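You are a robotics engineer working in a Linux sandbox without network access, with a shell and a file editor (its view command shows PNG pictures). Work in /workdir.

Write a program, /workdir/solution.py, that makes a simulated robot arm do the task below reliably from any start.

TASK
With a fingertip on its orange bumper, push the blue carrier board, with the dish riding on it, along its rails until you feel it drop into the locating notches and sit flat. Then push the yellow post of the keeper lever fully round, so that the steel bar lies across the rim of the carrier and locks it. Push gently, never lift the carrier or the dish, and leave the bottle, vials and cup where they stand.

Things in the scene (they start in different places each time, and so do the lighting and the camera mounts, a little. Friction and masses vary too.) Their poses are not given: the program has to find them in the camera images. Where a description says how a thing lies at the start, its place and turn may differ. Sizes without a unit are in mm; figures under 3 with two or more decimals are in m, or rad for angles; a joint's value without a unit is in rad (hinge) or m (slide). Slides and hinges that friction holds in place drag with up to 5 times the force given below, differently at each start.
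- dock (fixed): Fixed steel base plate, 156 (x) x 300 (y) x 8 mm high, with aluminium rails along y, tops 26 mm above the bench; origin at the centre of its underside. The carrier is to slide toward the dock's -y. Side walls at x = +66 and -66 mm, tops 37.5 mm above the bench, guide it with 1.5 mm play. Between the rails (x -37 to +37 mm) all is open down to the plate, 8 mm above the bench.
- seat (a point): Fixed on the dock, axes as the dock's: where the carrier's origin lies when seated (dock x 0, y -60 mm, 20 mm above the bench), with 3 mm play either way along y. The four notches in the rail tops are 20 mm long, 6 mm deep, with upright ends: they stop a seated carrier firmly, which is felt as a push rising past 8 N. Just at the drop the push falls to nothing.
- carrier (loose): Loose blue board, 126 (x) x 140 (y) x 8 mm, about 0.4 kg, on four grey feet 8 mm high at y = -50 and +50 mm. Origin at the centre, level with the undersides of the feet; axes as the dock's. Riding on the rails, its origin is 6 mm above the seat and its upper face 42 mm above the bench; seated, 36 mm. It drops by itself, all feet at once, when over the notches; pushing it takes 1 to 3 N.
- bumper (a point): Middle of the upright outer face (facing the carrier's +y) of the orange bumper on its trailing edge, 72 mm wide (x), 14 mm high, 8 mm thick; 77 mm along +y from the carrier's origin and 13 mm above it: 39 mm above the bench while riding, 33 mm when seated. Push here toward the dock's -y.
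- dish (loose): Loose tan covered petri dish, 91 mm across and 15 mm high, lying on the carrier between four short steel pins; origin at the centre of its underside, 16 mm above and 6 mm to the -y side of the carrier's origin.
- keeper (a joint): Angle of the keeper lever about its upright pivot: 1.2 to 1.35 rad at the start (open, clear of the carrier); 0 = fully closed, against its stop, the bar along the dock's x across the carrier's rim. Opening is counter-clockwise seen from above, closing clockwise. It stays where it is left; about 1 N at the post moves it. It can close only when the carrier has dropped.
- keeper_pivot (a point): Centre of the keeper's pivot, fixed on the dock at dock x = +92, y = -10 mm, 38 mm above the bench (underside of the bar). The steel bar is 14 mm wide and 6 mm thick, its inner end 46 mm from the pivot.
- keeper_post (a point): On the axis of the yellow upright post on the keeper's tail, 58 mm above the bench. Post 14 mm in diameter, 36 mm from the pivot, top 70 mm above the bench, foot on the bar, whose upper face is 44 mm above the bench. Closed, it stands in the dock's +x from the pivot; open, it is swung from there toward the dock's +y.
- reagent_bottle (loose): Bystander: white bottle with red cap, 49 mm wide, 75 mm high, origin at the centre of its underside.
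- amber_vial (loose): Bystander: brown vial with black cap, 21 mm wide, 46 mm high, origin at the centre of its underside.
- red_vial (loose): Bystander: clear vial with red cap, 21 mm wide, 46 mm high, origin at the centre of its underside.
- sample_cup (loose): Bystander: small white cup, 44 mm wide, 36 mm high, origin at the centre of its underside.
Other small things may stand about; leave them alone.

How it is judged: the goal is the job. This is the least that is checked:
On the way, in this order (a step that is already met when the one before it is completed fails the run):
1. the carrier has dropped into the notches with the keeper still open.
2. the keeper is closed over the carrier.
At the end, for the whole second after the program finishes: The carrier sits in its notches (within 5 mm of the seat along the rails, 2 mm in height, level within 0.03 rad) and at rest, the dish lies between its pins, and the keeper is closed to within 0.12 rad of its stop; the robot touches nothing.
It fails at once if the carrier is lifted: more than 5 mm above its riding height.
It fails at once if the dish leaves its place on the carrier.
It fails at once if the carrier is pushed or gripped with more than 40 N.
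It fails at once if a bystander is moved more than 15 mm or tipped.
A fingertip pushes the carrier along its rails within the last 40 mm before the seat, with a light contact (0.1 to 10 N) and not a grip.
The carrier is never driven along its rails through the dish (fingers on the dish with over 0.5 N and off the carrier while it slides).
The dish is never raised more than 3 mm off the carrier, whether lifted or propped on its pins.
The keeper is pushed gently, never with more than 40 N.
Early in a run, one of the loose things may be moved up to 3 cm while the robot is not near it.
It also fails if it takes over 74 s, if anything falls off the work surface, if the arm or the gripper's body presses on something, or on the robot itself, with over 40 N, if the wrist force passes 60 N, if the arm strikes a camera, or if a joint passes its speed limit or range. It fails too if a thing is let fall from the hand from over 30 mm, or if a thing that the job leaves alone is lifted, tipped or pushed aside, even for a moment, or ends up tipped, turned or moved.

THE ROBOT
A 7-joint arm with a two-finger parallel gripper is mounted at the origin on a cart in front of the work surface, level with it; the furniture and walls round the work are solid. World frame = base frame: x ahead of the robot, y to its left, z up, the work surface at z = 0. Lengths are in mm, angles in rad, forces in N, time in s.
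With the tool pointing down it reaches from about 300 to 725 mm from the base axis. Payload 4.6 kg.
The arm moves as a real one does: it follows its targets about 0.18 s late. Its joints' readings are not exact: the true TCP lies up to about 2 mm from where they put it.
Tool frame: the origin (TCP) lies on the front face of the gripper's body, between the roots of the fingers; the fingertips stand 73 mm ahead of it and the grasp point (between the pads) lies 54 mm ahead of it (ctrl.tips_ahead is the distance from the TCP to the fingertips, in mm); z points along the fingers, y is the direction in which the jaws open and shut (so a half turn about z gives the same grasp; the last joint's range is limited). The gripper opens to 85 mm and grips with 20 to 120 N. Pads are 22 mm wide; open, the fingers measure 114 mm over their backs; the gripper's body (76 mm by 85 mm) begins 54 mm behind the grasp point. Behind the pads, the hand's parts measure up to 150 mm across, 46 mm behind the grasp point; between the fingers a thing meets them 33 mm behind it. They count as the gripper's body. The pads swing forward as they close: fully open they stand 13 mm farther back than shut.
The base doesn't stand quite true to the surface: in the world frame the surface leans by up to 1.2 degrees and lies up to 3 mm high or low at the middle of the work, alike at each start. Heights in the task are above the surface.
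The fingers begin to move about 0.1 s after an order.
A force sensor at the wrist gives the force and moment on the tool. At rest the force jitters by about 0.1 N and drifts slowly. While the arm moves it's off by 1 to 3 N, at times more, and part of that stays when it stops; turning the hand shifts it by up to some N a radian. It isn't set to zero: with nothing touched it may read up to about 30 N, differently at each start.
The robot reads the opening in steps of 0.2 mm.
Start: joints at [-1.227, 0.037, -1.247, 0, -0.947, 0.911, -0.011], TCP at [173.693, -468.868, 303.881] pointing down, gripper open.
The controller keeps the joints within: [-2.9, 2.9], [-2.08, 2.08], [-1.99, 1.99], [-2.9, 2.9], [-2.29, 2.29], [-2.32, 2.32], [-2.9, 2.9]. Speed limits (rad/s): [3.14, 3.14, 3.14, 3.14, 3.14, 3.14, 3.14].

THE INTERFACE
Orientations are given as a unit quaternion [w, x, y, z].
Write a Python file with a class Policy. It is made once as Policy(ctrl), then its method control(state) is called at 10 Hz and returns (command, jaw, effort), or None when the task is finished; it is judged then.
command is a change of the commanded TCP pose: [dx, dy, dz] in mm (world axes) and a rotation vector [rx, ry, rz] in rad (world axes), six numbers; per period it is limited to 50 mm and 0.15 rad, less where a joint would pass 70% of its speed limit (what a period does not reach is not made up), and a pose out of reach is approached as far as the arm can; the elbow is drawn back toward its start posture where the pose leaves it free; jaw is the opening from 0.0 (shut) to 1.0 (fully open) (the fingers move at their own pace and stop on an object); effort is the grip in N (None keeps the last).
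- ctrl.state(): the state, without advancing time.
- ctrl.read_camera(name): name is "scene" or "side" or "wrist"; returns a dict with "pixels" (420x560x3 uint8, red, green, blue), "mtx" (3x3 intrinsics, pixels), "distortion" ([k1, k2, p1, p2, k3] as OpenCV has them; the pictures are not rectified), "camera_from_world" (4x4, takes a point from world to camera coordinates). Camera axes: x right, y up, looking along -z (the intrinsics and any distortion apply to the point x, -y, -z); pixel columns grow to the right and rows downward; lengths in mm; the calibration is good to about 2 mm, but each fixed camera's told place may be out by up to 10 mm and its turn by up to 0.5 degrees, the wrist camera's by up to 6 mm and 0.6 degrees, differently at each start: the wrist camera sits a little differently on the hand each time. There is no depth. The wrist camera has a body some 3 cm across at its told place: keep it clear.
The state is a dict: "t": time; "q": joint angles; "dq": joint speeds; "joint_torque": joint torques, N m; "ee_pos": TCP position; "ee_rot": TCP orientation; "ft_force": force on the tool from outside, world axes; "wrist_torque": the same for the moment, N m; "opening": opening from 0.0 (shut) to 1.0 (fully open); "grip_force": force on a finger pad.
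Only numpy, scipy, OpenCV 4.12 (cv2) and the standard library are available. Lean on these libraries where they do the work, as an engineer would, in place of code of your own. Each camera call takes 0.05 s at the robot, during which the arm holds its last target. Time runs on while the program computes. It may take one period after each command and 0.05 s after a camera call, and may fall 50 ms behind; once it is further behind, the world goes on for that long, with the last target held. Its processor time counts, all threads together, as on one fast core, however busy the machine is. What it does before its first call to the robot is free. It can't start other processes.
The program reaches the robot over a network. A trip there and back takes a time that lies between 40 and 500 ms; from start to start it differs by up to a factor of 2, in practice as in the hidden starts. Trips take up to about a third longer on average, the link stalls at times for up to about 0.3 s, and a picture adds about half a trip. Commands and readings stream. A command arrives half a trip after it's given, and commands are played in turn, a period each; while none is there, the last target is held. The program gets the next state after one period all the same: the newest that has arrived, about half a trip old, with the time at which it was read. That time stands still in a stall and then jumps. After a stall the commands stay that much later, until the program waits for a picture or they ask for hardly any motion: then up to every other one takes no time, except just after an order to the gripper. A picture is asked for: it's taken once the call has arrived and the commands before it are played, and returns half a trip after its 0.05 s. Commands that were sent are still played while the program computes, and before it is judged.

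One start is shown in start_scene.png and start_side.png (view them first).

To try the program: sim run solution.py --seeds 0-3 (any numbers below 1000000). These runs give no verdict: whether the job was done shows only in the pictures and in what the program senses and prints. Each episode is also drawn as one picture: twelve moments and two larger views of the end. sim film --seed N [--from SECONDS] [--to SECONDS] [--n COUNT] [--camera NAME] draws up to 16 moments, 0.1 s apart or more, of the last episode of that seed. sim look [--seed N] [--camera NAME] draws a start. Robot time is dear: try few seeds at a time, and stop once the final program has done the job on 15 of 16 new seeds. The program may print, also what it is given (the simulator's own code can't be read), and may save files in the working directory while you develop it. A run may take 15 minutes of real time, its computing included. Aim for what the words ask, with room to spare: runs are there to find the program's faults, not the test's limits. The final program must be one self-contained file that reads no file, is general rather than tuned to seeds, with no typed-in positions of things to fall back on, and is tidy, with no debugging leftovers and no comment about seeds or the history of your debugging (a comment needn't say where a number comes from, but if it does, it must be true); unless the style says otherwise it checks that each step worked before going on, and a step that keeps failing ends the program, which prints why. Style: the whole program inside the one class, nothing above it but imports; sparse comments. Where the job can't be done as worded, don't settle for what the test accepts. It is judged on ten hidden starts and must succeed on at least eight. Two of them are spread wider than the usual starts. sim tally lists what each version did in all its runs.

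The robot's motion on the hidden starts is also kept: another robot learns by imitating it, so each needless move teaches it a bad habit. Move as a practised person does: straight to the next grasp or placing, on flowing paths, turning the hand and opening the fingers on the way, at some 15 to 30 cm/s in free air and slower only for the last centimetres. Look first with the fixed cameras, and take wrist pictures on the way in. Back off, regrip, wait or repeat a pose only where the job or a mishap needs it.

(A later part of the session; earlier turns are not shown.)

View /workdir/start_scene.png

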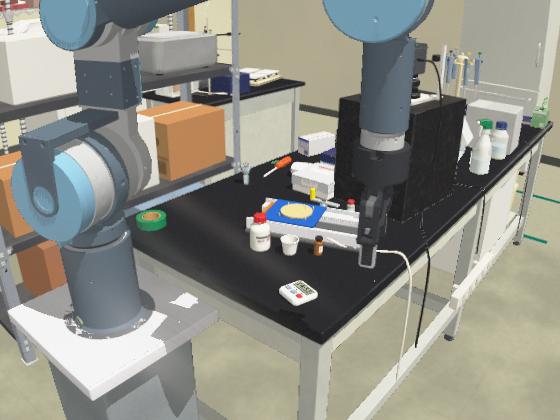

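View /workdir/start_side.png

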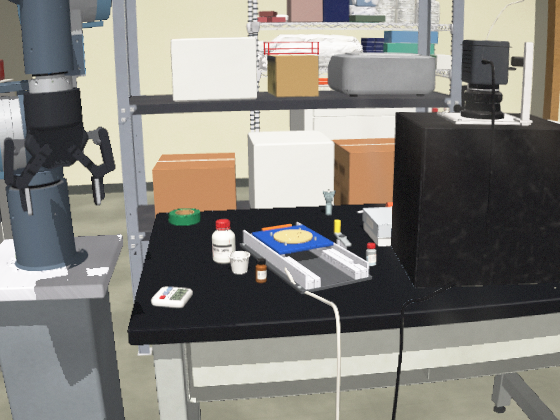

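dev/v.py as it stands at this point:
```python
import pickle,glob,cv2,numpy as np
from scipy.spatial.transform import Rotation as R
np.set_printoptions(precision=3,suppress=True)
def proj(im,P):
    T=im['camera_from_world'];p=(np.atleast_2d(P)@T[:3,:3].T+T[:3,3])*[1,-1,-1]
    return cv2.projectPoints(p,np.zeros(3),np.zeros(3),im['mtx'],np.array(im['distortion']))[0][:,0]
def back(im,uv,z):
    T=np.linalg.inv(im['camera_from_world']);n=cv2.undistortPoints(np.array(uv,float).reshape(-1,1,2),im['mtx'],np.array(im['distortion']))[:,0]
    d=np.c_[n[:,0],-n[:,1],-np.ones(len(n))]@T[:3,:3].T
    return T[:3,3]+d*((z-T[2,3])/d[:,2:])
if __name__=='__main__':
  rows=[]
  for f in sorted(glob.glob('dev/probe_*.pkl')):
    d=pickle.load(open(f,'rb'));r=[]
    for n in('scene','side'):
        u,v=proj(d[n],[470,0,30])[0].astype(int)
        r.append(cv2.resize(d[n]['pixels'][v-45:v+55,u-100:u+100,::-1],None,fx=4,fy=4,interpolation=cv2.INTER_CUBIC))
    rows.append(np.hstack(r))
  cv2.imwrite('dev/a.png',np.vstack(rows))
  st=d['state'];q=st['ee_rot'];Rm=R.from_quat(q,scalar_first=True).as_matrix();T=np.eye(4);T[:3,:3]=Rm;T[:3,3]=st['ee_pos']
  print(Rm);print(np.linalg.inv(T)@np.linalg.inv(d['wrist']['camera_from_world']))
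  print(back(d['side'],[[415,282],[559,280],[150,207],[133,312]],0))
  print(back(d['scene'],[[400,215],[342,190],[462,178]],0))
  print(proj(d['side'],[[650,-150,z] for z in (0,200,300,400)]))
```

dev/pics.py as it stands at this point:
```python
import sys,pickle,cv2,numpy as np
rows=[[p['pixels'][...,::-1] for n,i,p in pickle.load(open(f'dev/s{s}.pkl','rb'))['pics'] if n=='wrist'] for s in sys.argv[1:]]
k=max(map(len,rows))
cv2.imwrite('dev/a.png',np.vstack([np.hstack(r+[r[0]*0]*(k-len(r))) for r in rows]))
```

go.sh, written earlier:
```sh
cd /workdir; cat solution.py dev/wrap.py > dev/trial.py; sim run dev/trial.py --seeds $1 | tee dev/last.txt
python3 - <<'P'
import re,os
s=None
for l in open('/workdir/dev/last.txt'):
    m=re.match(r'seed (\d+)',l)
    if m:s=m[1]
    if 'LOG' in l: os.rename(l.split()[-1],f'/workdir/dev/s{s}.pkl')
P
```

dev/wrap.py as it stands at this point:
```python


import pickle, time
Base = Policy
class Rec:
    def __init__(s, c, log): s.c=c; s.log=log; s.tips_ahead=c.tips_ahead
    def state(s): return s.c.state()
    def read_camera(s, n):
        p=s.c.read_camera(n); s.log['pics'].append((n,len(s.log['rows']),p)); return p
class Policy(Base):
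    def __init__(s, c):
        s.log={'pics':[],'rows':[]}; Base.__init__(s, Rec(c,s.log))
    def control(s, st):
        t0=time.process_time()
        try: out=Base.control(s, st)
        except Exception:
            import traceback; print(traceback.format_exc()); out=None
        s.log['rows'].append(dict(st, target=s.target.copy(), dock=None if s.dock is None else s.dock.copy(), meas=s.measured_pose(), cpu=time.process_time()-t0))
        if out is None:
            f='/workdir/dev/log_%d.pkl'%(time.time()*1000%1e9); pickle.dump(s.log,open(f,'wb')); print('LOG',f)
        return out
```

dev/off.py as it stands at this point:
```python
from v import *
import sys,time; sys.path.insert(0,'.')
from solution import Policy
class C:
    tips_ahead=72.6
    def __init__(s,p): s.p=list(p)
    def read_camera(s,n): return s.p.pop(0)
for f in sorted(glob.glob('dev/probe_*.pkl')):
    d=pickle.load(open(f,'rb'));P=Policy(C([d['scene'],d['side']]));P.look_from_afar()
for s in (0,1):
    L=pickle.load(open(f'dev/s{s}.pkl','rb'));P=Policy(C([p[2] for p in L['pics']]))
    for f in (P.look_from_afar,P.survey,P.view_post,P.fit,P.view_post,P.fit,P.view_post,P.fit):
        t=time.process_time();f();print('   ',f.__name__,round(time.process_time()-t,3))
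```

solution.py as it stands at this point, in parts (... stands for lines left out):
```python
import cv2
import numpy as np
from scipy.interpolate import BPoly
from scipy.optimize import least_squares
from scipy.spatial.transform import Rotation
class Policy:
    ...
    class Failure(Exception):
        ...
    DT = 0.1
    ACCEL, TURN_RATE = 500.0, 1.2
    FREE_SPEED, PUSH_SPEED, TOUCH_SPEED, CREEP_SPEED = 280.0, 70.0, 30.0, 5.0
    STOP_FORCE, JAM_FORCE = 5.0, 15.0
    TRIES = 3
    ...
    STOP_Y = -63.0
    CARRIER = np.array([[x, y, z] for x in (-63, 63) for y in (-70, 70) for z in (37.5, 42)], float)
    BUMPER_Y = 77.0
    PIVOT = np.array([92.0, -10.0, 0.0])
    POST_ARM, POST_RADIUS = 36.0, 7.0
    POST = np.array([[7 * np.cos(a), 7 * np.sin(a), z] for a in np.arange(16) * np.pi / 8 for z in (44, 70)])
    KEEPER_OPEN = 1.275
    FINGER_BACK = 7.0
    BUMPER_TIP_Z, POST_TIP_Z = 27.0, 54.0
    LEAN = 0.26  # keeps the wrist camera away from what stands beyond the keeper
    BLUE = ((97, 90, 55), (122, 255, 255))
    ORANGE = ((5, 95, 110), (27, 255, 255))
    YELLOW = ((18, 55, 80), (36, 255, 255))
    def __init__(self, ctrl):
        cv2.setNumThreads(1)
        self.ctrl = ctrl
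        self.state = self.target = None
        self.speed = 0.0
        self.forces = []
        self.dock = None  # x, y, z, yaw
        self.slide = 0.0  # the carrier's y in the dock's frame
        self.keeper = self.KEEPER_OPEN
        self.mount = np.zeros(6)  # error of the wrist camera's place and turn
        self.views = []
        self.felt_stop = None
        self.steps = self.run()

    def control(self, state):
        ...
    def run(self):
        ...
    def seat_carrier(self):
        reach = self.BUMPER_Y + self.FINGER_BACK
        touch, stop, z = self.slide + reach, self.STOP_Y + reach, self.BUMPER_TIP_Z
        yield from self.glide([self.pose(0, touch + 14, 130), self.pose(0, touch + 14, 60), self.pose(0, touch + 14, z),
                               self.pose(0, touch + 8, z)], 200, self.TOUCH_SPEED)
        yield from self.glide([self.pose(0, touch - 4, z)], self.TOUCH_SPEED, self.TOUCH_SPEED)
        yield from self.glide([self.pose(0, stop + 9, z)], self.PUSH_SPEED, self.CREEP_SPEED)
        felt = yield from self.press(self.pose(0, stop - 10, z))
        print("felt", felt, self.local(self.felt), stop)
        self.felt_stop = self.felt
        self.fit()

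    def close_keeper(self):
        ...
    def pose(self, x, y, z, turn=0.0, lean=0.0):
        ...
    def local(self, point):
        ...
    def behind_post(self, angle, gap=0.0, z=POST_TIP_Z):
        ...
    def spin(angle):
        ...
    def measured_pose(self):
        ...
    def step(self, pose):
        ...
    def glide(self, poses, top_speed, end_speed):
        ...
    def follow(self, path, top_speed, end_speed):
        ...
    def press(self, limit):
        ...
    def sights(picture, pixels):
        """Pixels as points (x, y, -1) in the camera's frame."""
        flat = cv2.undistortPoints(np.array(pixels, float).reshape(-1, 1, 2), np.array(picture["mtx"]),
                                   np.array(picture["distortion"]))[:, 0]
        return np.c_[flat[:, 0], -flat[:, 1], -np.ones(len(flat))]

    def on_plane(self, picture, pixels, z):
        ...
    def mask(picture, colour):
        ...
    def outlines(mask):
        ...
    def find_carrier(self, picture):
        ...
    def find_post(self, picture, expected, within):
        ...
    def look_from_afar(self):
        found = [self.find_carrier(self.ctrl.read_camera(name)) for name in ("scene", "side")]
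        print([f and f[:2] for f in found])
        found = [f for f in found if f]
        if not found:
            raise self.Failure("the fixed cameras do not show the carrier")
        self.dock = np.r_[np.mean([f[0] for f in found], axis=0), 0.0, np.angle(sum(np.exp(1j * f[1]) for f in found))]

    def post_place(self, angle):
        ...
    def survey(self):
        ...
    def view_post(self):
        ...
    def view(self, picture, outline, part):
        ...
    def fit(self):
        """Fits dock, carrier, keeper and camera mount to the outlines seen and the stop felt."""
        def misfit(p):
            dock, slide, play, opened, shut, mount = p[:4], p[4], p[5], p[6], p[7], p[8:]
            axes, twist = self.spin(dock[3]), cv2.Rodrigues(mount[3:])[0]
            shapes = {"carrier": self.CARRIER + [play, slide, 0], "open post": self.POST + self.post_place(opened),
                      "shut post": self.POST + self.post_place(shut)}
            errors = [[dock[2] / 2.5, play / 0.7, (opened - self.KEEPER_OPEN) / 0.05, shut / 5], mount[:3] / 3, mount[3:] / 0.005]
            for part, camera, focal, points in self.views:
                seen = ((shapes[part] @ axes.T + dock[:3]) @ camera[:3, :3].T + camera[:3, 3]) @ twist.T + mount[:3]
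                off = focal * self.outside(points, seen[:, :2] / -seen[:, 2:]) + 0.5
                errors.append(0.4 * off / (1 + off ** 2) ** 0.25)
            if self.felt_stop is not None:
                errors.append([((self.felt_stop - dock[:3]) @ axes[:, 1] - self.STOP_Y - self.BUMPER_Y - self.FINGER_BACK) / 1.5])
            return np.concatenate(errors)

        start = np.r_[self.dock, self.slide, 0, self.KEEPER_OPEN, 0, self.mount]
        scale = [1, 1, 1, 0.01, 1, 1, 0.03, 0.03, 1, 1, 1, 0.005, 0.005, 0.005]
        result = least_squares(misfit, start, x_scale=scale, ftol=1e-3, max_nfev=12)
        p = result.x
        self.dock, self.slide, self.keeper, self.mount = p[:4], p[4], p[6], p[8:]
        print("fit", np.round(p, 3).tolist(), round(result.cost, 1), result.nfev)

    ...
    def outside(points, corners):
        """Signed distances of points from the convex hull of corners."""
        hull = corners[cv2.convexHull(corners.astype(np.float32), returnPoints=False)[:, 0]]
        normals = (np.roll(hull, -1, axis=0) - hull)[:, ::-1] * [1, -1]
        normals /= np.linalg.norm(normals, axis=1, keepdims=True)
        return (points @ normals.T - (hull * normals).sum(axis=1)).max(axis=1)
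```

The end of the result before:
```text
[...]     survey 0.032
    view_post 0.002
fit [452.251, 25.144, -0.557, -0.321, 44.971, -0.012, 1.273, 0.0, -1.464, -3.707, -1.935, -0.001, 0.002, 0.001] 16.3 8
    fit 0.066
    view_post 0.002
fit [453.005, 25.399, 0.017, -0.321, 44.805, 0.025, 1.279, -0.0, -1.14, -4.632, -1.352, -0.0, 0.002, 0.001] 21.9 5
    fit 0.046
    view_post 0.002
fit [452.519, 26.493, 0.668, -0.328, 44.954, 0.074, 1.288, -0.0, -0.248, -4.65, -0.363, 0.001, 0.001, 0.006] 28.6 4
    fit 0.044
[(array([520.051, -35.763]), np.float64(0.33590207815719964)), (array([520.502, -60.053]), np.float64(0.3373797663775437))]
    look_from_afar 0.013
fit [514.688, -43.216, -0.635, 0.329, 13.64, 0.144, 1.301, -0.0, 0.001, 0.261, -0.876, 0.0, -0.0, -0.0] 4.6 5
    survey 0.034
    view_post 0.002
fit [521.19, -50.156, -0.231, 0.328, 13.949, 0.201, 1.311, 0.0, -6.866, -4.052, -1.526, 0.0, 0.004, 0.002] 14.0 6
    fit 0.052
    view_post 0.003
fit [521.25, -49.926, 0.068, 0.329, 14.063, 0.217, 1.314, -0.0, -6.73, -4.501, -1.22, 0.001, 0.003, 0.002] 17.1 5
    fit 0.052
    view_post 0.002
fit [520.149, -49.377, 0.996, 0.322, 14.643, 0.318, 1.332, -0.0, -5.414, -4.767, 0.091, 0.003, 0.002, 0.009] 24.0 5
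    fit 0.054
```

```bash
cd /workdir; sed -i 's|mount\[:3\] / 3,|mount[:3] / 4,|; s/stop + 9, z/stop + 12, z/; s/stop - 10, z/stop - 12, z/' solution.py; bash dev/go.sh 0-1
cat > dev/tr.py <<'E'
from v import *
import sys
L=pickle.load(open(f'dev/s{sys.argv[1]}.pkl','rb'));d=L['rows'][-1]['dock'];Rz=R.from_euler('z',d[3]).as_matrix();f0=L['rows'][0]['ft_force']
np.set_printoptions(formatter={'float':lambda x:'%6.1f'%x})
for r in L['rows']:
    if r['t']>float(sys.argv[2]): print('%5.2f'%r['t'],(r['target'][:3]-d[:3])@Rz,(r['meas'][:3]-d[:3])@Rz,'%5.2f %5.2f'%(r['target'][3]-d[3],r['meas'][4]),(r['ft_force']-f0)@Rz,'%.2f'%r['cpu'] if r['cpu']>.01 else '')
E
python3 dev/tr.py 1 2.5; python3 dev/pics.py 0 1
```

View /workdir/dev/a.png

```text
seed 0: ran (14.51 s)
  peaks (forces smoothed over 0.04 s; joint_speed as a share of its limit): {'wrist_N': 13.51, 'joint_speed': 0.39}
  printed:
    [(array([474.31939697,  66.59403992]), np.float64(-0.3513702836901115)), (array([463.86038208,  53.14136887]), np.float64(-0.34000937163788797))]
    fit [448.826, 29.307, -0.52, -0.322, 44.549, -0.011, 1.273, -0.0, -0.0, 0.381, -1.276, 0.001, 0.0, 0.0] 8.1 6
    felt True [ 0.14576132 26.44923977 27.2533083 ] 21.0
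    fit [450.199, 34.004, -0.526, -0.325, 44.101, 0.016, 1.271, 0.0, 3.975, 0.601, -1.221, 0.001, -0.001, 0.0] 8.8 4
    fit [454.154, 30.946, 0.662, -0.356, 41.096, 0.184, 1.284, 0.0, -0.219, -6.146, -0.07, 0.001, 0.0, 0.001] 17.7 7
    felt True [126.41294437   8.48677283  54.51997261] [128.   4.  54.]
    fit [454.597, 30.418, 0.858, -0.355, 41.458, -0.065, 1.304, -0.05, -0.12, -5.965, 0.03, 0.001, 0.0, 0.001] 33.6 6
    LOG /workdir/dev/log_219460287.pkl
seed 1: ran (15.37 s)
  peaks (forces smoothed over 0.04 s; joint_speed as a share of its limit): {'wrist_N': 12.88, 'joint_speed': 0.35}
  printed:
    [(array([520.05072021, -35.76308441]), np.float64(0.33590207815719964)), (array([520.50195312, -60.05279541]), np.float64(0.3373797663775437))]
    fit [514.932, -43.121, -0.328, 0.33, 13.764, 0.169, 1.305, -0.0, 0.0, 0.24, -0.804, 0.0, -0.0, -0.0] 4.9 5
    felt True [ 0.08180567 19.773847   27.23347065] 21.0
    fit [515.299, -44.153, -0.325, 0.33, 13.815, 0.162, 1.305, 0.0, -0.934, 0.181, -0.813, 0.0, 0.0, -0.0] 4.9 5
    fit [519.708, -45.691, 0.705, 0.304, 11.853, 0.469, 1.334, -0.0, -5.404, -5.633, 0.221, 0.003, 0.001, 0.0] 17.0 7
    felt True [126.27233427   8.24688412  54.32577747] [128.   4.  54.]
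    fit [520.626, -45.671, 1.037, 0.305, 12.226, 0.06, 1.365, -0.037, -5.218, -5.384, 0.432, 0.002, 0.001, 0.0] 23.5 6
    LOG /workdir/dev/log_219461993.pkl
seed 0 drawn, picture: /workdir/pics/film_8_0.png
seed 1 drawn, picture: /workdir/pics/film_8_1.png
2 run
 2.60 [ -29.9   16.0  162.6] [-116.2  -47.7  176.0] -0.05 -0.00 [  -0.3    1.8    1.2] 
 2.69 [ -16.7   25.7  160.5] [ -96.7  -33.3  173.0] -0.00 -0.00 [  -0.2   -0.8    1.2] 
 2.79 [  -7.1   32.8  159.0] [ -75.5  -17.7  169.7]  0.03 -0.00 [  -0.2    0.4    2.6] 
 2.90 [  -7.1   43.7  154.5] [ -53.8   -1.7  166.2]  0.03 -0.00 [  -0.2    1.3    0.3] 0.05
 3.27 [  -7.2   58.0  146.9] [ -10.5   30.6  159.5]  0.03  0.00 [   0.8    0.8   -0.6] 
 3.37 [  -7.2   73.3  135.7] [  -8.6   32.0  159.3]  0.03  0.00 [  -0.2    0.1   -0.2] 
 3.48 [  -7.3   86.5  122.2] [  -7.5   36.3  158.0]  0.03  0.00 [   0.5    0.0    0.3] 
 3.58 [  -7.3   97.2  106.5] [  -6.5   44.5  154.0]  0.03  0.00 [  -0.2   -0.0   -0.7] 
 3.67 [  -7.3  105.2   89.3] [  -6.7   55.8  147.4]  0.03  0.00 [  -0.5    0.8   -0.9] 
 3.77 [  -7.3  110.5   71.2] [  -6.7   69.5  137.2]  0.02  0.00 [   1.1    0.9   -0.1] 
 3.88 [  -7.3  113.3   53.2] [  -7.5   83.6  123.2]  0.02 -0.00 [  -0.5    1.2   -1.3] 
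 3.98 [  -7.3  113.7   39.1] [  -7.6   94.3  108.3]  0.02 -0.00 [  -1.0    1.7   -2.2] 
 4.08 [  -7.3  112.6   29.6] [  -7.4  102.4   92.9]  0.02 -0.00 [   0.2    1.4    0.3] 
 4.17 [  -7.2  109.9   25.6] [  -7.3  107.7   77.2]  0.02  0.00 [   0.1    0.9    0.2] 
 4.26 [  -7.2  107.5   25.6] [  -7.2  110.9   61.5]  0.02  0.00 [   0.1   -0.7    0.1] 
 4.38 [  -7.1  105.1   25.6] [  -7.3  112.4   44.6]  0.02 -0.00 [   0.9    0.2    1.2] 
 4.46 [  -7.1  102.7   25.6] [  -7.3  112.3   35.9]  0.02 -0.00 [   0.2    0.8   -0.1] 
 4.57 [  -7.0  100.3   25.6] [  -7.2  110.6   29.5]  0.02  0.00 [   0.8    0.4   -0.0] 
 4.67 [  -6.9   97.9   25.6] [  -7.1  108.2   27.3]  0.02  0.00 [   0.4   -0.0   -0.3] 
 4.77 [  -6.8   92.8   25.6] [  -7.1  105.8   26.4]  0.02  0.00 [   0.4    0.4    0.1] 
 4.86 [  -6.7   86.2   25.6] [  -7.4  103.6   25.6]  0.02  0.00 [   0.5    0.8    0.2] 
 4.97 [  -6.5   79.5   25.6] [  -7.1  101.0   25.5]  0.02  0.00 [  -0.2    1.2    0.4] 
 5.07 [  -6.3   72.9   25.6] [  -7.0   98.0   25.6]  0.02  0.00 [  -0.3    1.4   -0.6] 
 5.17 [  -6.2   66.2   25.6] [  -6.8   93.1   25.7]  0.02  0.00 [  -0.1    1.0   -0.4] 
 5.27 [  -6.0   59.5   25.6] [  -6.6   87.7   25.8]  0.02  0.00 [   0.6    1.4   -1.4] 
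 5.38 [  -5.8   52.9   25.6] [  -6.4   80.8   25.8]  0.02  0.00 [  -0.2    1.2   -1.1] 
 5.47 [  -5.7   46.2   25.6] [  -6.2   74.8   25.9]  0.02  0.00 [  -0.0    1.5    0.6] 
 5.58 [  -5.5   39.9   25.6] [  -6.0   67.6   25.9]  0.02  0.00 [   1.2    1.6    1.0] 
 5.67 [  -5.5   37.1   25.6] [  -5.9   61.0   25.9]  0.02  0.00 [   0.5    1.7    0.8] 
 5.78 [  -5.5   36.6   25.6] [  -5.8   54.3   25.9]  0.02  0.00 [   0.2    2.2    0.9] 
 5.87 [  -5.4   36.2   25.6] [  -5.6   48.3   25.9]  0.02  0.00 [   0.4    1.5    1.2] 
 5.97 [  -5.4   35.7   25.6] [  -5.5   42.2   25.9]  0.02  0.00 [  -0.8    1.4    0.8] 
 6.08 [  -5.4   35.2   25.6] [  -5.5   38.9   25.9]  0.02  0.00 [   0.3    0.8    1.6] 
 6.17 [  -5.4   34.7   25.6] [  -5.5   37.3   25.9]  0.02  0.00 [  -0.0    1.6    1.2] 
 6.28 [  -5.4   34.2   25.6] [  -5.4   36.4   25.9]  0.02  0.00 [   0.0    1.8    1.4] 
 6.37 [  -5.4   33.7   25.6] [  -5.4   35.8   25.9]  0.02  0.00 [  -0.2    1.8    0.9] 
 6.47 [  -5.4   33.2   25.6] [  -5.4   35.3   25.9]  0.02  0.00 [   0.1    1.8    1.1] 
 6.54 [  -5.4   32.7   25.6] [  -5.4   34.9   25.9]  0.02  0.00 [   0.1    1.9    1.2] 
 6.67 [  -5.3   32.2   25.6] [  -5.4   34.2   25.9]  0.02  0.00 [   0.0    1.6    1.5] 
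 6.75 [  -5.3   31.7   25.6] [  -5.4   33.8   25.9]  0.02  0.00 [   0.3    1.7    1.3] 
 6.88 [  -5.3   31.3   25.6] [  -5.4   33.2   25.9]  0.02  0.00 [   0.4    1.8    1.3] 
 6.97 [  -5.3   30.8   25.6] [  -5.3   32.7   25.9]  0.02  0.00 [   0.0    1.9    1.3] 
 7.07 [  -5.3   30.3   25.6] [  -5.3   32.2   25.9]  0.02  0.00 [   0.4    1.5    1.1] 
 7.17 [  -5.3   29.8   25.6] [  -5.3   31.8   25.9]  0.02  0.00 [   0.1    1.9    1.1] 
 7.28 [  -5.3   29.3   25.6] [  -5.3   31.2   25.9]  0.02  0.00 [   0.1    1.3    0.9] 
 7.36 [  -5.3   28.8   25.6] [  -5.3   30.8   25.8]  0.02  0.00 [  -0.3    1.6    0.9] 
 7.46 [  -5.2   28.3   25.6] [  -5.3   30.3   25.8]  0.02  0.00 [   0.3    0.4    0.4] 
 7.58 [  -5.2   27.8   25.6] [  -5.3   29.7   25.8]  0.02  0.00 [   0.1    1.6    0.1] 
 7.67 [  -5.2   27.3   25.6] [  -5.3   29.3   25.8]  0.02  0.00 [   0.1    1.1    0.2] 
 7.78 [  -5.2   26.9   25.6] [  -5.3   28.8   25.8]  0.02  0.00 [   0.2    1.3    0.5] 
 7.88 [  -5.2   26.4   25.6] [  -5.2   28.3   25.9]  0.02  0.00 [   0.3    1.5    0.1] 
 7.94 [  -5.2   25.9   25.6] [  -5.2   28.0   25.9]  0.02  0.00 [   0.3    1.2    0.4] 
 8.04 [  -5.2   25.4   25.6] [  -5.2   27.5   25.9]  0.02  0.00 [   0.1    1.4    0.1] 
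 8.17 [  -5.2   24.9   25.6] [  -5.2   26.9   25.9]  0.02  0.00 [   0.3    1.3    0.3] 
 8.28 [  -5.2   24.4   25.6] [  -5.2   26.3   25.9]  0.02  0.00 [   0.0    1.6    0.3] 
 8.38 [  -5.1   23.9   25.6] [  -5.2   25.9   25.9]  0.02  0.00 [   0.1    1.4    0.8] 
 8.46 [  -5.1   23.4   25.6] [  -5.1   25.4   25.9]  0.02  0.00 [   0.2    1.5    0.4] 
 8.55 [  -5.1   22.9   25.6] [  -5.1   25.0   25.9]  0.02  0.00 [   0.2    1.7    0.6] 
 8.67 [  -5.1   22.4   25.6] [  -5.1   24.4   25.9]  0.02  0.00 [  -0.0    1.8    0.6] 
 8.77 [  -5.1   22.0   25.6] [  -5.1   24.0   25.9]  0.02  0.00 [   1.2    4.0    0.9] 
 8.87 [  -5.1   24.5   26.5] [  -5.1   23.9   25.9]  0.03  0.00 [   0.8    7.0    1.9] 0.04
 8.97 [  -4.9   28.4   32.3] [  -5.1   23.8   25.9]  0.06  0.00 [   0.9   10.1    2.7] 
 9.06 [  -3.3   31.4   43.4] [  -5.1   23.8   25.8]  0.12  0.00 [   1.1   12.2    3.4] 
 9.16 [   0.4   33.3   57.4] [  -5.1   23.8   25.9]  0.23  0.00 [   0.9   11.5    3.2] 
 9.27 [   5.3   34.0   68.9] [  -4.6   24.5   27.1]  0.34  0.00 [   0.4    0.6   -0.5] 
 9.37 [  11.0   34.1   77.9] [  -4.6   26.9   32.2]  0.46  0.00 [  -0.4   -0.4   -0.3] 
 9.47 [  17.3   34.0   84.9] [  -2.9   29.8   42.4]  0.57  0.00 [  -0.7    0.7   -0.9] 
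 9.53 [  24.1   33.6   90.3] [  -1.1   31.0   49.2]  0.68  0.00 [  -0.7    1.2   -0.4] 
 9.68 [  31.4   33.2   94.2] [   5.2   32.6   65.7]  0.80  0.00 [   0.7   -0.1   -0.4] 
 9.76 [  39.1   32.7   96.8] [   9.6   33.0   73.8]  0.91  0.00 [   0.6    0.2    1.3] 
 9.87 [  47.2   32.1   98.2] [  15.3   33.4   82.2]  1.02  0.00 [   1.1    0.2    1.0] 
 9.97 [  54.7   31.5   98.6] [  22.5   33.1   88.7]  1.12  0.00 [  -0.3    1.0   -0.5] 
10.05 [  61.4   31.2   96.2] [  27.8   32.8   92.1]  1.18  0.00 [   2.1    0.5    1.6] 0.06
10.45 [  69.2   30.8   88.8] [  52.6   31.1   98.9]  1.25  0.00 [   0.1    0.7    1.1] 
10.55 [  74.9   30.4   77.1] [  54.0   31.1   99.0]  1.30  0.00 [  -0.5    0.1   -0.3] 
10.64 [  78.2   30.1   65.6] [  56.7   31.1   98.2]  1.32  0.00 [  -0.2    0.0   -0.4] 
10.75 [  80.1   29.8   57.5] [  62.0   30.8   95.2]  1.33  0.00 [  -0.1    1.1   -0.4] 
10.83 [  82.1   29.4   53.7] [  66.8   30.6   89.9]  1.33  0.00 [  -0.9    2.9    1.1] 
10.95 [  85.6   28.5   53.7] [  72.6   30.3   78.7]  1.33  0.00 [   1.2    1.4    1.7] 
11.05 [  89.9   28.8   53.7] [  76.6   30.0   69.1]  1.23  0.00 [  -1.2    0.9    1.1] 
11.15 [  94.2   28.7   53.7] [  79.7   29.6   61.6]  1.12  0.00 [   0.0    0.5    0.8] 
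11.25 [  98.5   28.1   53.7] [  81.3   29.4   56.3]  1.01  0.00 [  -0.7    1.2    1.0] 
11.31 [ 102.7   27.0   53.7] [  83.5   28.8   55.0]  0.89  0.00 [  -1.0    2.7    1.2] 
11.45 [ 106.8   25.5   53.7] [  89.3   28.3   54.1]  0.78  0.01 [  -1.1    0.2    0.3] 
11.55 [ 110.7   23.5   53.7] [  93.4   28.5   53.8]  0.67  0.03 [  -1.4    0.4    2.0] 
11.64 [ 114.3   21.1   53.7] [  96.6   28.5   53.6]  0.56  0.05 [  -1.6    0.9    0.6] 
11.74 [ 117.6   18.3   53.7] [ 101.4   27.5   53.8]  0.44  0.07 [  -0.2    0.6    1.2] 
11.85 [ 120.6   15.1   53.7] [ 105.9   26.0   53.7]  0.33  0.09 [  -1.2    2.2    2.0] 
11.95 [ 123.2   11.7   53.7] [ 109.9   24.1   53.7]  0.22  0.12 [   0.8    1.2    1.4] 
12.04 [ 124.6    9.4   53.7] [ 113.3   22.1   53.7]  0.15  0.14 [   1.3    1.8    0.1] 
12.14 [ 124.7    8.9   53.7] [ 116.8   19.4   53.8]  0.14  0.16 [   1.3    2.9   -0.3] 
12.25 [ 124.8    8.4   53.7] [ 120.2   16.2   53.8]  0.14  0.19 [   0.4    2.8    0.4] 
12.32 [ 125.0    7.9   53.7] [ 121.9   14.1   53.9]  0.13  0.20 [   0.7    0.8   -0.6] 
12.45 [ 125.1    7.4   53.7] [ 124.4   11.5   54.0]  0.12  0.22 [   0.9    1.5    0.7] 
12.55 [ 125.2    6.9   53.7] [ 125.0   10.1   54.1]  0.12  0.23 [   1.1    1.5    1.1] 
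12.64 [ 125.3    6.4   53.7] [ 125.2    9.3   54.0]  0.11  0.23 [   0.7    1.5    0.7] 
12.75 [ 125.4    5.9   53.7] [ 125.3    8.5   54.0]  0.10  0.23 [   1.5    4.8    1.2] 
12.83 [ 125.8    8.6   54.7] [ 125.4    8.4   54.0]  0.08  0.23 [   2.4    7.0    1.2] 
12.93 [ 125.2   12.2   61.5] [ 125.5    8.2   54.0]  0.04  0.24 [   3.0    9.5    1.9] 
13.05 [ 121.1   14.0   73.6] [ 125.7    8.1   54.0]  0.02  0.24 [   2.9   12.5    2.5] 
13.15 [ 112.3   14.1   88.9] [ 125.8    8.2   54.2]  0.00  0.24 [   3.4   10.7   -0.6] 
13.24 [  99.6   13.2  104.2] [ 125.7    8.7   55.6]  0.00  0.24 [   1.2    1.7   -1.3] 
13.34 [  87.0   12.0  116.0] [ 125.1    9.8   61.5] -0.00  0.24 [   1.5   -0.6   -1.0] 
13.44 [  77.3   11.0  123.8] [ 120.9   12.1   70.8] -0.00  0.23 [  -1.6   -0.3   -0.8] 
13.55 [  71.3   10.4  128.2] [ 113.1   12.7   85.5] -0.00  0.19 [   0.1    1.1    1.3] 
13.62 [  69.1   10.2  129.7] [ 106.5   12.3   95.1] -0.00  0.17 [  -0.3   -0.0    0.2] 
13.75 [  69.1   10.2  129.7] [  91.6   10.9  111.3] -0.00  0.10 [   1.5   -0.8    1.0] 0.08
```

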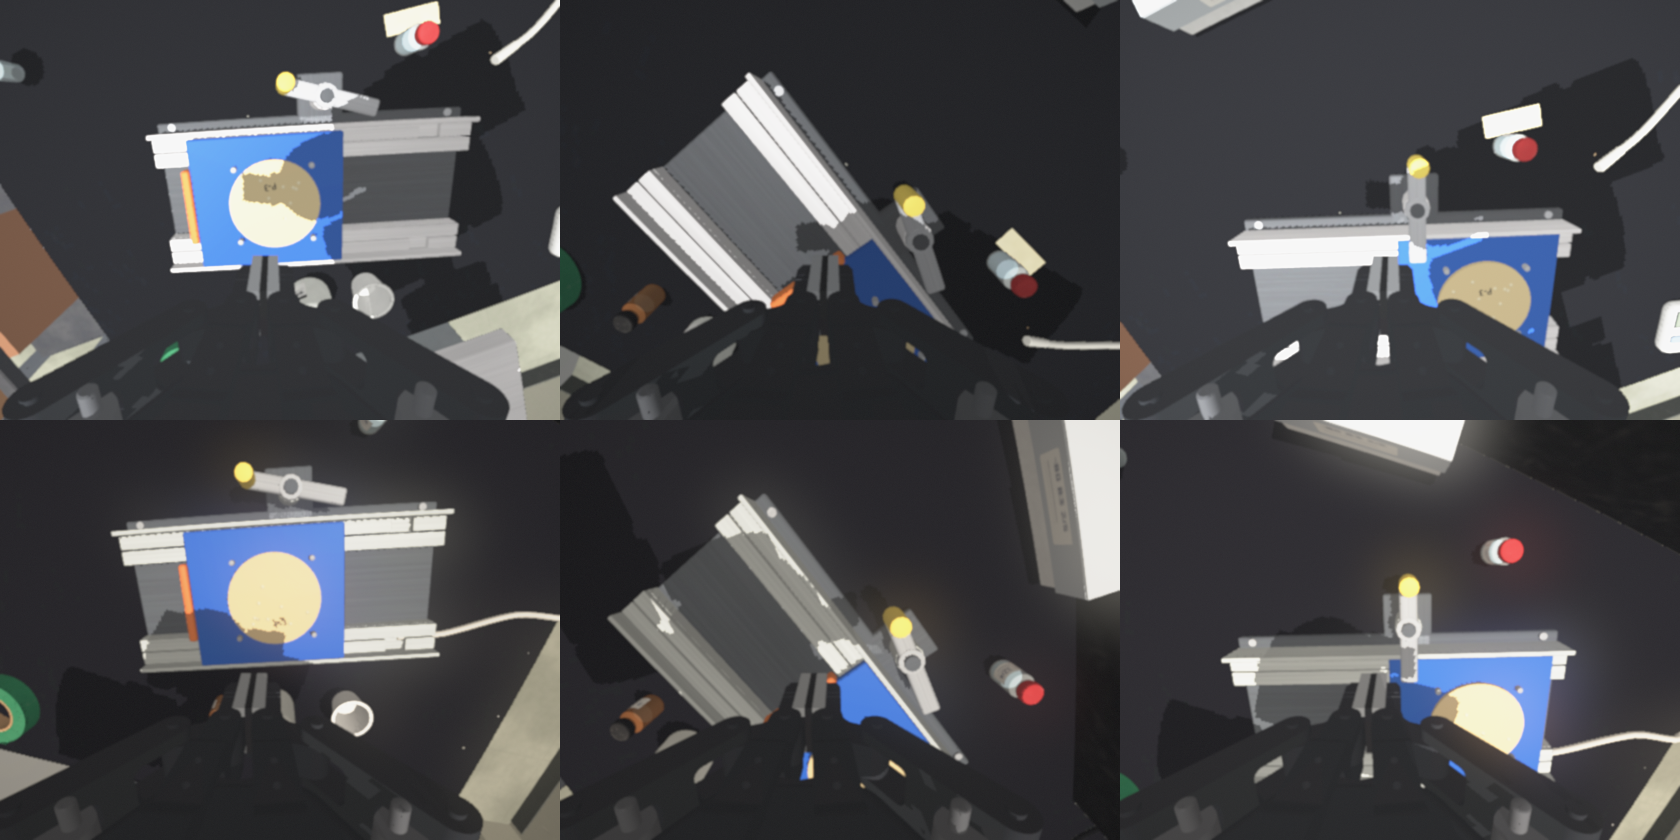

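```bash
cd /workdir; cat > solution.py <<'E'
import cv2
import numpy as np
from scipy.interpolate import BPoly
from scipy.optimize import least_squares
from scipy.spatial.transform import Rotation


class Policy:
    """Seats the carrier, then sweeps the keeper shut, both with the back of one finger of the shut hand.

    A pose is [x, y, z, yaw, lean]: the place of the fingertips, the heading of the tool's x axis and
    how far the hand leans back from that heading. Units are mm, rad, N and s.
    """

    PERIOD = 0.1
    ACCEL, TURN_RATE = 500.0, 1.2
    TRAVEL_SPEED, NEAR_SPEED, PUSH_SPEED, SWEEP_SPEED = 280.0, 200.0, 80.0, 45.0
    TOUCH_SPEED, CREEP_SPEED = 35.0, 6.0
    STOP_FORCE, JAM_FORCE = 4.5, 15.0
    LEAD = 2.5
    TRIES = 3

    # In the dock's frame, heights above the bench.
    STOP_Y = -63.0  # the carrier's origin with its feet against the far ends of the notches
    BUMPER_Y = 77.0
    WALL_TOP, CARRIER_TOP, POST_FOOT, POST_TOP = 37.5, 42.0, 44.0, 70.0
    PIVOT = np.array([92.0, -10.0, 0.0])
    POST_ARM, POST_RADIUS = 36.0, 7.0
    KEEPER_OPEN, KEEPER_SHUT = 1.275, 0.09

    FINGER_BACK = 12.0
    BUMPER_TIP_Z, POST_TIP_Z = 26.0, 54.0
    LEAN = 0.26  # keeps the wrist camera away from whatever stands beyond the keeper

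    BLUE = ((97, 90, 55), (122, 255, 255))
    ORANGE = ((5, 95, 110), (27, 255, 255))
    YELLOW = ((18, 55, 80), (36, 255, 255))

    def __init__(self, ctrl):
        cv2.setNumThreads(1)
        self.ctrl = ctrl
        self.carrier_shape = np.array([[x, y, z] for x in (-63, 63) for y in (-70, 70)
                                       for z in (self.WALL_TOP, self.CARRIER_TOP)])
        self.post_shape = np.array([self.spin(a) @ [self.POST_RADIUS, 0, z] for a in np.arange(16) * np.pi / 8
                                    for z in (self.POST_FOOT, self.POST_TOP)])
        self.hand = self.target = None
        self.speed = 0.0
        self.forces = []
        self.dock = None  # x, y, z, yaw
        self.slide = 0.0  # the carrier's y in the dock's frame
        self.keeper = self.KEEPER_OPEN
        self.views = {}
        self.steps = self.run()

    def control(self, state):
        axes = Rotation.from_quat(np.roll(state["ee_rot"], -1)).as_matrix()
        tips = state["ee_pos"] + self.ctrl.tips_ahead * axes[:, 2]
        self.hand = np.r_[tips, np.arctan2(axes[1, 0], axes[0, 0]), np.arcsin(axes[2, 0])]
        self.forces.append(np.array(state["ft_force"]))
        return next(self.steps, None)

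    # The job. Each step returns None if it worked, or else the reason why not.

    def run(self):
        self.target = self.hand
        for job in (self.locate_dock, self.seat_carrier, self.close_keeper):
            for attempt in range(self.TRIES):
                fault = yield from job(attempt)
                if not fault:
                    break
                print("Try failed:", fault)
            else:
                print("Giving up:", fault)
                return
        print("The carrier is seated and the keeper is shut.")

    def locate_dock(self, attempt):
        found = [self.find_carrier(self.ctrl.read_camera(name)) for name in ("scene", "side")]
        if not any(found):
            yield from self.glide([self.target + [0, 0, 40, 0, 0]], self.NEAR_SPEED)
            return "the fixed cameras do not show the carrier"
        centres, yaws, _ = zip(*filter(None, found))
        self.dock = np.r_[np.mean(centres, axis=0), 0.0, np.angle(np.exp(1j * np.array(yaws)).sum())]

    def seat_carrier(self, attempt):
        yield from self.glide([self.pose(-5, self.slide + 35, 160 + 30 * attempt)], self.TRAVEL_SPEED, 80)
        fault = self.survey()
        if fault:
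            return fault

        reach, z = self.BUMPER_Y + self.FINGER_BACK, self.BUMPER_TIP_Z
        touch, stop = self.slide + reach, self.STOP_Y + reach
        descent = [self.pose(0, touch + 14, height) for height in (130, 60, z)] + [self.pose(0, touch + 8, z)]
        felt = yield from self.push(
            [self.glide(descent, self.NEAR_SPEED, self.TOUCH_SPEED),
             self.glide([self.pose(0, max(touch - 3, stop + 8), z)], self.TOUCH_SPEED, self.TOUCH_SPEED),
             self.glide([self.pose(0, stop + 8, z)], self.PUSH_SPEED, self.CREEP_SPEED)],
            self.pose(0, stop - 12, z))

        y = self.local(self.hand)[1]
        self.slide = y - reach
        back_off = [self.pose(0, y + 12, z), self.pose(0, y + 12, 100, 0.3)]
        if felt is None:
            yield from self.glide(back_off, self.NEAR_SPEED)
            return "the carrier did not come to the stop in its notches"

        # Seeing the post again with the hand turned reveals how the wrist camera is mounted.
        yield from self.glide(back_off + [self.pose(58, 30, 100, 1.1)], self.NEAR_SPEED, 60)
        if not self.look_at_post("post again"):
            return "the wrist camera does not show the keeper's post"
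        short = self.local(felt)[1] - stop
        print(f"The carrier stopped {short:.1f} mm from the seen end of the notches.")
        if short > 5:
            return "the carrier stopped short of its notches"

    def close_keeper(self, attempt):
        start, end = self.keeper, min(self.keeper, 0.12)
        descent = [self.behind_post(start, 8, 90), self.behind_post(start, 8), self.behind_post(start, 3)]
        arc = [descent[-1]] + [self.behind_post(angle) for angle in np.linspace(start, end, 30)]
        felt = yield from self.push(
            [self.glide(descent, self.NEAR_SPEED, self.TOUCH_SPEED),
             self.follow(np.array(arc), self.SWEEP_SPEED, self.CREEP_SPEED)],
            self.behind_post(0.0, -7))

        x, y, _ = self.local(self.hand) - self.PIVOT
        self.keeper = np.arctan2(y, x) - np.arctan2(self.POST_RADIUS + self.FINGER_BACK, self.POST_ARM)
        print(f"The keeper was pushed to {self.keeper:.3f} rad.")
        yield from self.glide([self.behind_post(self.keeper, 10), self.behind_post(self.keeper, 10, 90),
                               self.pose(90, 20, 115)], self.NEAR_SPEED)
        if not self.look_at_post("pushed post") and felt is None:
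            return "the keeper's stop was not felt and its post is not in sight"
        if self.keeper > self.KEEPER_SHUT:
            return f"the keeper is still {self.keeper:.2f} rad open"

    # Geometry

    @staticmethod
    def spin(angle):
        c, s = np.cos(angle), np.sin(angle)
        return np.array([[c, -s, 0], [s, c, 0], [0, 0, 1]])

    def pose(self, x, y, z, turn=0.0, lean=0.0):
        """The world pose for one given in the dock's frame."""
        return np.r_[self.dock[:3] + self.spin(self.dock[3]) @ [x, y, z], self.dock[3] + turn, lean]

    def local(self, point):
        return (point[:3] - self.dock[:3]) @ self.spin(self.dock[3])

    def post_place(self, angle):
        return self.PIVOT + self.spin(angle) @ [self.POST_ARM, 0, 0]

    def behind_post(self, angle, gap=0.0, z=POST_TIP_Z):
        """The pose with the finger's back square to the post's path, gap short of touching it."""
        x, y, _ = self.post_place(angle) + self.spin(angle) @ [0, self.POST_RADIUS + self.FINGER_BACK + gap, 0]
        return self.pose(x, y, z, angle, self.LEAN * max(0.0, 1 - angle / self.KEEPER_OPEN))

    # Motion

    def step(self, pose):
        old, new = (Rotation.from_euler("ZYX", [p[3], -p[4], np.pi]) for p in (self.target, pose))
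        ahead = [0, 0, self.ctrl.tips_ahead]
        shift = (pose[:3] - new.apply(ahead)) - (self.target[:3] - old.apply(ahead))
        self.target = pose
        return np.r_[shift, (new * old.inv()).as_rotvec()], 0.0, 20.0

    def glide(self, poses, top_speed, end_speed=0.0):
        """Follows the Bezier curve that starts at the present target and has the given control poses."""
        curve = BPoly(np.array([self.target, *poses])[:, None], [0, 1])
        yield from self.follow(curve(np.linspace(0, 1, 100)), top_speed, end_speed)

    def follow(self, path, top_speed, end_speed):
        changes = np.diff(path, axis=0)
        lengths = np.maximum(np.linalg.norm(changes[:, :3], axis=1), 1e-6)
        gone = np.r_[0, np.cumsum(lengths)]
        speeds = np.sqrt(np.minimum(self.speed ** 2 + 2 * self.ACCEL * gone,
                                    end_speed ** 2 + 2 * self.ACCEL * (gone[-1] - gone))).clip(1.0, top_speed)
        spans = np.maximum(2 * lengths / (speeds[1:] + speeds[:-1]),
                           np.linalg.norm(changes[:, 3:], axis=1) / self.TURN_RATE)
        times = np.r_[0, np.cumsum(spans)]
        for t in np.linspace(0, times[-1], max(1, round(times[-1] / self.PERIOD)) + 1)[1:]:
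            yield self.step(np.array([np.interp(t, times, column) for column in path.T]))
        self.speed = end_speed

    def push(self, moves, limit):
        """Makes the moves, then creeps toward limit. Returns the pose at which a stop was felt, or None."""
        free = np.median(self.forces[-5:], axis=0)
        for move in moves:
            for command in move:
                yield command
                if np.linalg.norm(self.forces[-1] - free) > self.JAM_FORCE:
                    self.speed = 0.0
                    yield self.step(self.hand)
                    return None

        start, span = self.target, limit - self.target
        length = np.linalg.norm(span[:3])
        way = span[:3] / length
        sliding = np.median(self.forces[-6:], axis=0)
        sent = 0.0
        while sent < length:
            # Letting the target lead the hand only a little bounds the force, however late the readings are.
            reached = (self.hand[:3] - start[:3]) @ way
            sent += np.clip(max(reached, 0) + self.LEAD - sent, 0.1, self.CREEP_SPEED * self.PERIOD)
            yield self.step(start + span * sent / length)
            halted = (self.hand[:3] - start[:3]) @ way - reached < 0.3
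            if halted and (sliding - self.forces[-1]) @ way > self.STOP_FORCE:
                return self.hand
        return None

    # Vision

    @staticmethod
    def sights(picture, pixels):
        """Pixels as points (x, y, -1) in the camera's frame."""
        flat = cv2.undistortPoints(np.array(pixels, float).reshape(-1, 1, 2), np.array(picture["mtx"]),
                                   np.array(picture["distortion"]))[:, 0]
        return np.c_[flat[:, 0], -flat[:, 1], -np.ones(len(flat))]

    def on_plane(self, picture, pixels, z):
        camera = np.linalg.inv(picture["camera_from_world"])
        rays = self.sights(picture, pixels) @ camera[:3, :3].T
        points = camera[:3, 3] + rays * (z - camera[2, 3]) / np.minimum(rays[:, 2:], -1e-3)
        return points[:, :2].astype(np.float32)

    @staticmethod
    def mask(picture, colour):
        return cv2.inRange(cv2.cvtColor(picture["pixels"], cv2.COLOR_RGB2HSV), *colour)

    @staticmethod
    def outlines(mask):
        contours, _ = cv2.findContours(mask, cv2.RETR_EXTERNAL, cv2.CHAIN_APPROX_NONE)
        return [contour[:, 0] for contour in contours if len(contour) >= 30]

    def find_carrier(self, picture):
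        """Centre, yaw and outline of the blue board with an orange bumper along one edge, or None."""
        orange = cv2.findNonZero(self.mask(picture, self.ORANGE))
        if orange is None:
            return None
        orange = self.on_plane(picture, orange, self.CARRIER_TOP)
        best, widest = None, 6
        for outline in self.outlines(self.mask(picture, self.BLUE)):
            centre, size, angle = cv2.minAreaRect(self.on_plane(picture, outline, self.CARRIER_TOP))
            if not (250 < np.hypot(*centre) < 800 and min(size) > 90 and max(size) < 200):
                continue
            for yaw in np.radians((angle + np.arange(4) * 90 + 180) % 360 - 180):
                x, y = ((orange - centre) @ self.spin(yaw)[:2, :2]).T
                width = len(np.unique(x[(abs(x) < 36) & (abs(y - self.BUMPER_Y) < 20)] // 4))
                if width > widest:
                    best, widest = (np.array(centre), yaw, outline), width
        return best

    def find_post(self, picture, expected, spread):
        """Dock-frame place and outline of the post-sized yellow patch nearest the expected place, or None."""
        mask = cv2.morphologyEx(self.mask(picture, self.YELLOW), cv2.MORPH_OPEN, np.ones((3, 3)))
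        best, nearest = None, 1.0
        for outline in self.outlines(mask):
            centre, size, _ = cv2.minAreaRect(self.on_plane(picture, outline, (self.POST_FOOT + self.POST_TOP) / 2))
            place = self.local(np.r_[centre, 0])
            distance = np.linalg.norm((place - expected)[:2] / spread)
            if 9 < min(size) < 21 and max(size) < 40 and distance < nearest:
                best, nearest = (place, outline), distance
        return best

    def survey(self):
        """Finds carrier and post in a wrist picture; the open post fixes the dock's place along the rails."""
        picture = self.ctrl.read_camera("wrist")
        carrier = self.find_carrier(picture)
        if not carrier:
            return "the wrist camera does not show the carrier"
        centre, yaw, carrier_outline = carrier
        self.dock, self.slide = np.r_[centre, 0.0, yaw], 0.0
        open_place = self.post_place(self.KEEPER_OPEN)
        post = self.find_post(picture, open_place, (20, 120))
        if not post:
            return "the wrist camera does not show the keeper's post"
        place, post_outline = post
        self.slide = open_place[1] - place[1]
        self.dock[:3] = self.pose(0, -self.slide, 0)[:3]
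        self.views = {"carrier": self.view(picture, carrier_outline), "post": self.view(picture, post_outline)}
        self.slide = self.fit()

    def look_at_post(self, name):
        picture = self.ctrl.read_camera("wrist")
        post = self.find_post(picture, self.post_place(self.keeper), 45)
        if post:
            self.views[name] = self.view(picture, post[1])
            self.fit()
        return bool(post)

    def view(self, picture, outline):
        points = self.sights(picture, outline[::max(1, len(outline) // 60)])[:, :2]
        return np.array(picture["camera_from_world"]), picture["mtx"][0][0], points

    def fit(self):
        """Fits dock, keeper and wrist camera mount to all outlines seen; returns the carrier's y as seen."""
        def misfit(p):
            dock, (slide, play, opened, pushed), shift, tilt = p[:4], p[4:8], p[8:11], p[11:]
            axes, twist = self.spin(dock[3]), cv2.Rodrigues(tilt)[0]
            errors = [[dock[2] / 2.5, play / 0.7, (opened - self.KEEPER_OPEN) / 0.05, pushed / 5],
                      shift / 4, tilt / 0.005]
            for name, (camera, focal, points) in self.views.items():
                if name == "carrier":
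                    shape = self.carrier_shape + [play, slide, 0]
                else:
                    shape = self.post_shape + self.post_place(pushed if name == "pushed post" else opened)
                seen = ((shape @ axes.T + dock[:3]) @ camera[:3, :3].T + camera[:3, 3]) @ twist.T + shift
                # Outline pixels lie half a pixel inside the edge; those far off it are given less weight.
                off = focal * self.outside(points, seen[:, :2] / -seen[:, 2:]) + 0.5
                errors.append(0.4 * off / (1 + off ** 2) ** 0.25)
            return np.concatenate(errors)

        start = self.fitted if len(self.views) > 2 else np.r_[self.dock, self.slide, 0, self.KEEPER_OPEN, np.zeros(7)]
        start[7] = self.keeper
        scale = [1, 1, 1, 0.01, 1, 1, 0.03, 0.03, 1, 1, 1, 0.005, 0.005, 0.005]
        self.fitted = least_squares(misfit, start, x_scale=scale, ftol=1e-3, max_nfev=15).x
        self.dock = self.fitted[:4].copy()
        self.keeper = self.fitted[7 if "pushed post" in self.views else 6]
        return self.fitted[4]

    @staticmethod
    def outside(points, corners):
        """Signed distances of points from the convex hull of corners."""
        hull = corners[cv2.convexHull(corners.astype(np.float32), returnPoints=False)[:, 0]]
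        normals = (np.roll(hull, -1, axis=0) - hull)[:, ::-1] * [1, -1]
        normals /= np.linalg.norm(normals, axis=1, keepdims=True)
        return (points @ normals.T - (hull * normals).sum(axis=1)).max(axis=1)
E
python3 - <<'E'
s=open('/workdir/solution.py').read()
s=s.replace("        self.views = {}\n","        self.views = {}\n        self.fitted = None  # dock (4), carrier y and x, keeper open and pushed, camera shift (3) and tilt (3)\n")
s=s.replace("        self.slide = self.fit()\n","        self.fitted = np.r_[self.dock, self.slide, 0, self.KEEPER_OPEN, np.zeros(7)]\n        self.fit()\n        self.slide = self.fitted[4]\n")
s=s.replace("""        start = self.fitted if len(self.views) > 2 else np.r_[self.dock, self.slide, 0, self.KEEPER_OPEN, np.zeros(7)]
        start[7] = self.keeper
""","        self.fitted[7] = self.keeper\n").replace("least_squares(misfit, start,","least_squares(misfit, self.fitted,").replace("        return self.fitted[4]\n","").replace("to all outlines seen; returns the carrier's y as seen.","to all the outlines seen.").replace("Fits dock, keeper and","Fits dock, carrier, keeper and")
open('/workdir/solution.py','w').write(s)
w=open('/workdir/dev/wrap.py').read().replace("s.measured_pose()","s.hand")
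w+='''    def fit(s):
        Base.fit(s); print('fit',np.round(s.fitted,3).tolist())
'''
open('/workdir/dev/wrap.py','w').write(w)
E
for s in $(seq 100 135); do for c in scene side; do f=$(sim look --seed $s --camera $c | awk '{print $2}'); mv $f dev/look_${s}_$c.png; done; done
cat > dev/off.py <<'E'
from v import *
import sys,time; sys.path.insert(0,'.')
from solution import Policy
d=pickle.load(open(sorted(glob.glob('dev/probe_*.pkl'))[2],'rb'));P=Policy(None);T=[]
for s in range(100,136):
    o=[]
    for n in('scene','side'):
        p=dict(d[n],pixels=np.ascontiguousarray(cv2.imread(f'dev/look_{s}_{n}.png')[...,::-1]));f=P.find_carrier(p);o.append(f and (f[0].round(),round(float(f[1]),2)))
        if n=='scene':T.append(p['pixels'][150:290,170:410,::-1])
    print(s,*o)
cv2.imwrite('dev/a.png',np.vstack([np.hstack(T[i:i+6]) for i in range(0,36,6)]))
E
python3 dev/off.py
```

View /workdir/dev/a.png

```text
100 (array([540.,  93.]), -0.35) (array([525., 190.]), -0.3)
101 (array([543.,  45.]), 0.11) (array([582.,  56.]), 0.03)
102 (array([417., -28.]), -0.1) (array([440.,   9.]), -0.15)
103 (array([443., -48.]), 0.26) (array([478.,  55.]), 0.25)
104 (array([482., -41.]), -0.23) None
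105 (array([510.,  97.]), 0.05) (array([542., 136.]), 0.01)
106 (array([526.,  68.]), -0.01) None
107 (array([462., -91.]), 0.21) (array([464., -41.]), 0.18)
108 (array([476., -48.]), -0.13) None
109 (array([479., -39.]), -0.1) (array([552.,  87.]), -0.14)
110 (array([542., -21.]), 0.04) (array([563.,  56.]), -0.0)
111 (array([460., -34.]), 0.16) (array([503.,  22.]), 0.11)
112 (array([434., -89.]), -0.31) (array([495.,  26.]), -0.36)
113 (array([515.,   2.]), 0.13) (array([571.,  50.]), 0.09)
114 (array([ 553., -130.]), 0.15) (array([ 566., -110.]), 0.13)
115 (array([435.,  12.]), 0.24) (array([499., 158.]), 0.21)
116 (array([461.,  54.]), 0.29) (array([480., 193.]), 0.28)
117 (array([443., -28.]), -0.07) (array([518.,  71.]), -0.11)
118 (array([491.,  97.]), -0.18) None
119 (array([524., -71.]), -0.23) (array([620.,  49.]), -0.27)
120 (array([417., -76.]), 0.12) (array([470., -21.]), 0.12)
121 (array([510.,  47.]), 0.09) (array([564.,  78.]), 0.05)
122 (array([475., -74.]), -0.12) (array([543.,  54.]), -0.19)
123 (array([442.,  30.]), -0.16) (array([498., 121.]), -0.22)
124 (array([563.,  67.]), 0.17) (array([585., 183.]), 0.14)
125 (array([581., 106.]), -0.24) (array([588., 141.]), -0.23)
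126 (array([481., -27.]), 0.39) (array([530.,  84.]), 0.33)
127 (array([473., -59.]), 0.31) (array([542.,  -6.]), 0.3)
128 (array([438., -32.]), -0.01) (array([491.,  16.]), -0.09)
129 (array([516., -61.]), 0.31) (array([535., -59.]), 0.25)
130 (array([401., -99.]), -0.06) (array([464.,  45.]), -0.08)
131 (array([549.,  66.]), -0.26) None
132 (array([458.,   6.]), 0.26) (array([486., 132.]), 0.25)
133 (array([498.,  66.]), 0.1) None
134 (array([430.,   5.]), 0.27) (array([462.,  22.]), 0.21)
135 (array([503., -72.]), 0.38) (array([541.,   2.]), 0.39)
```

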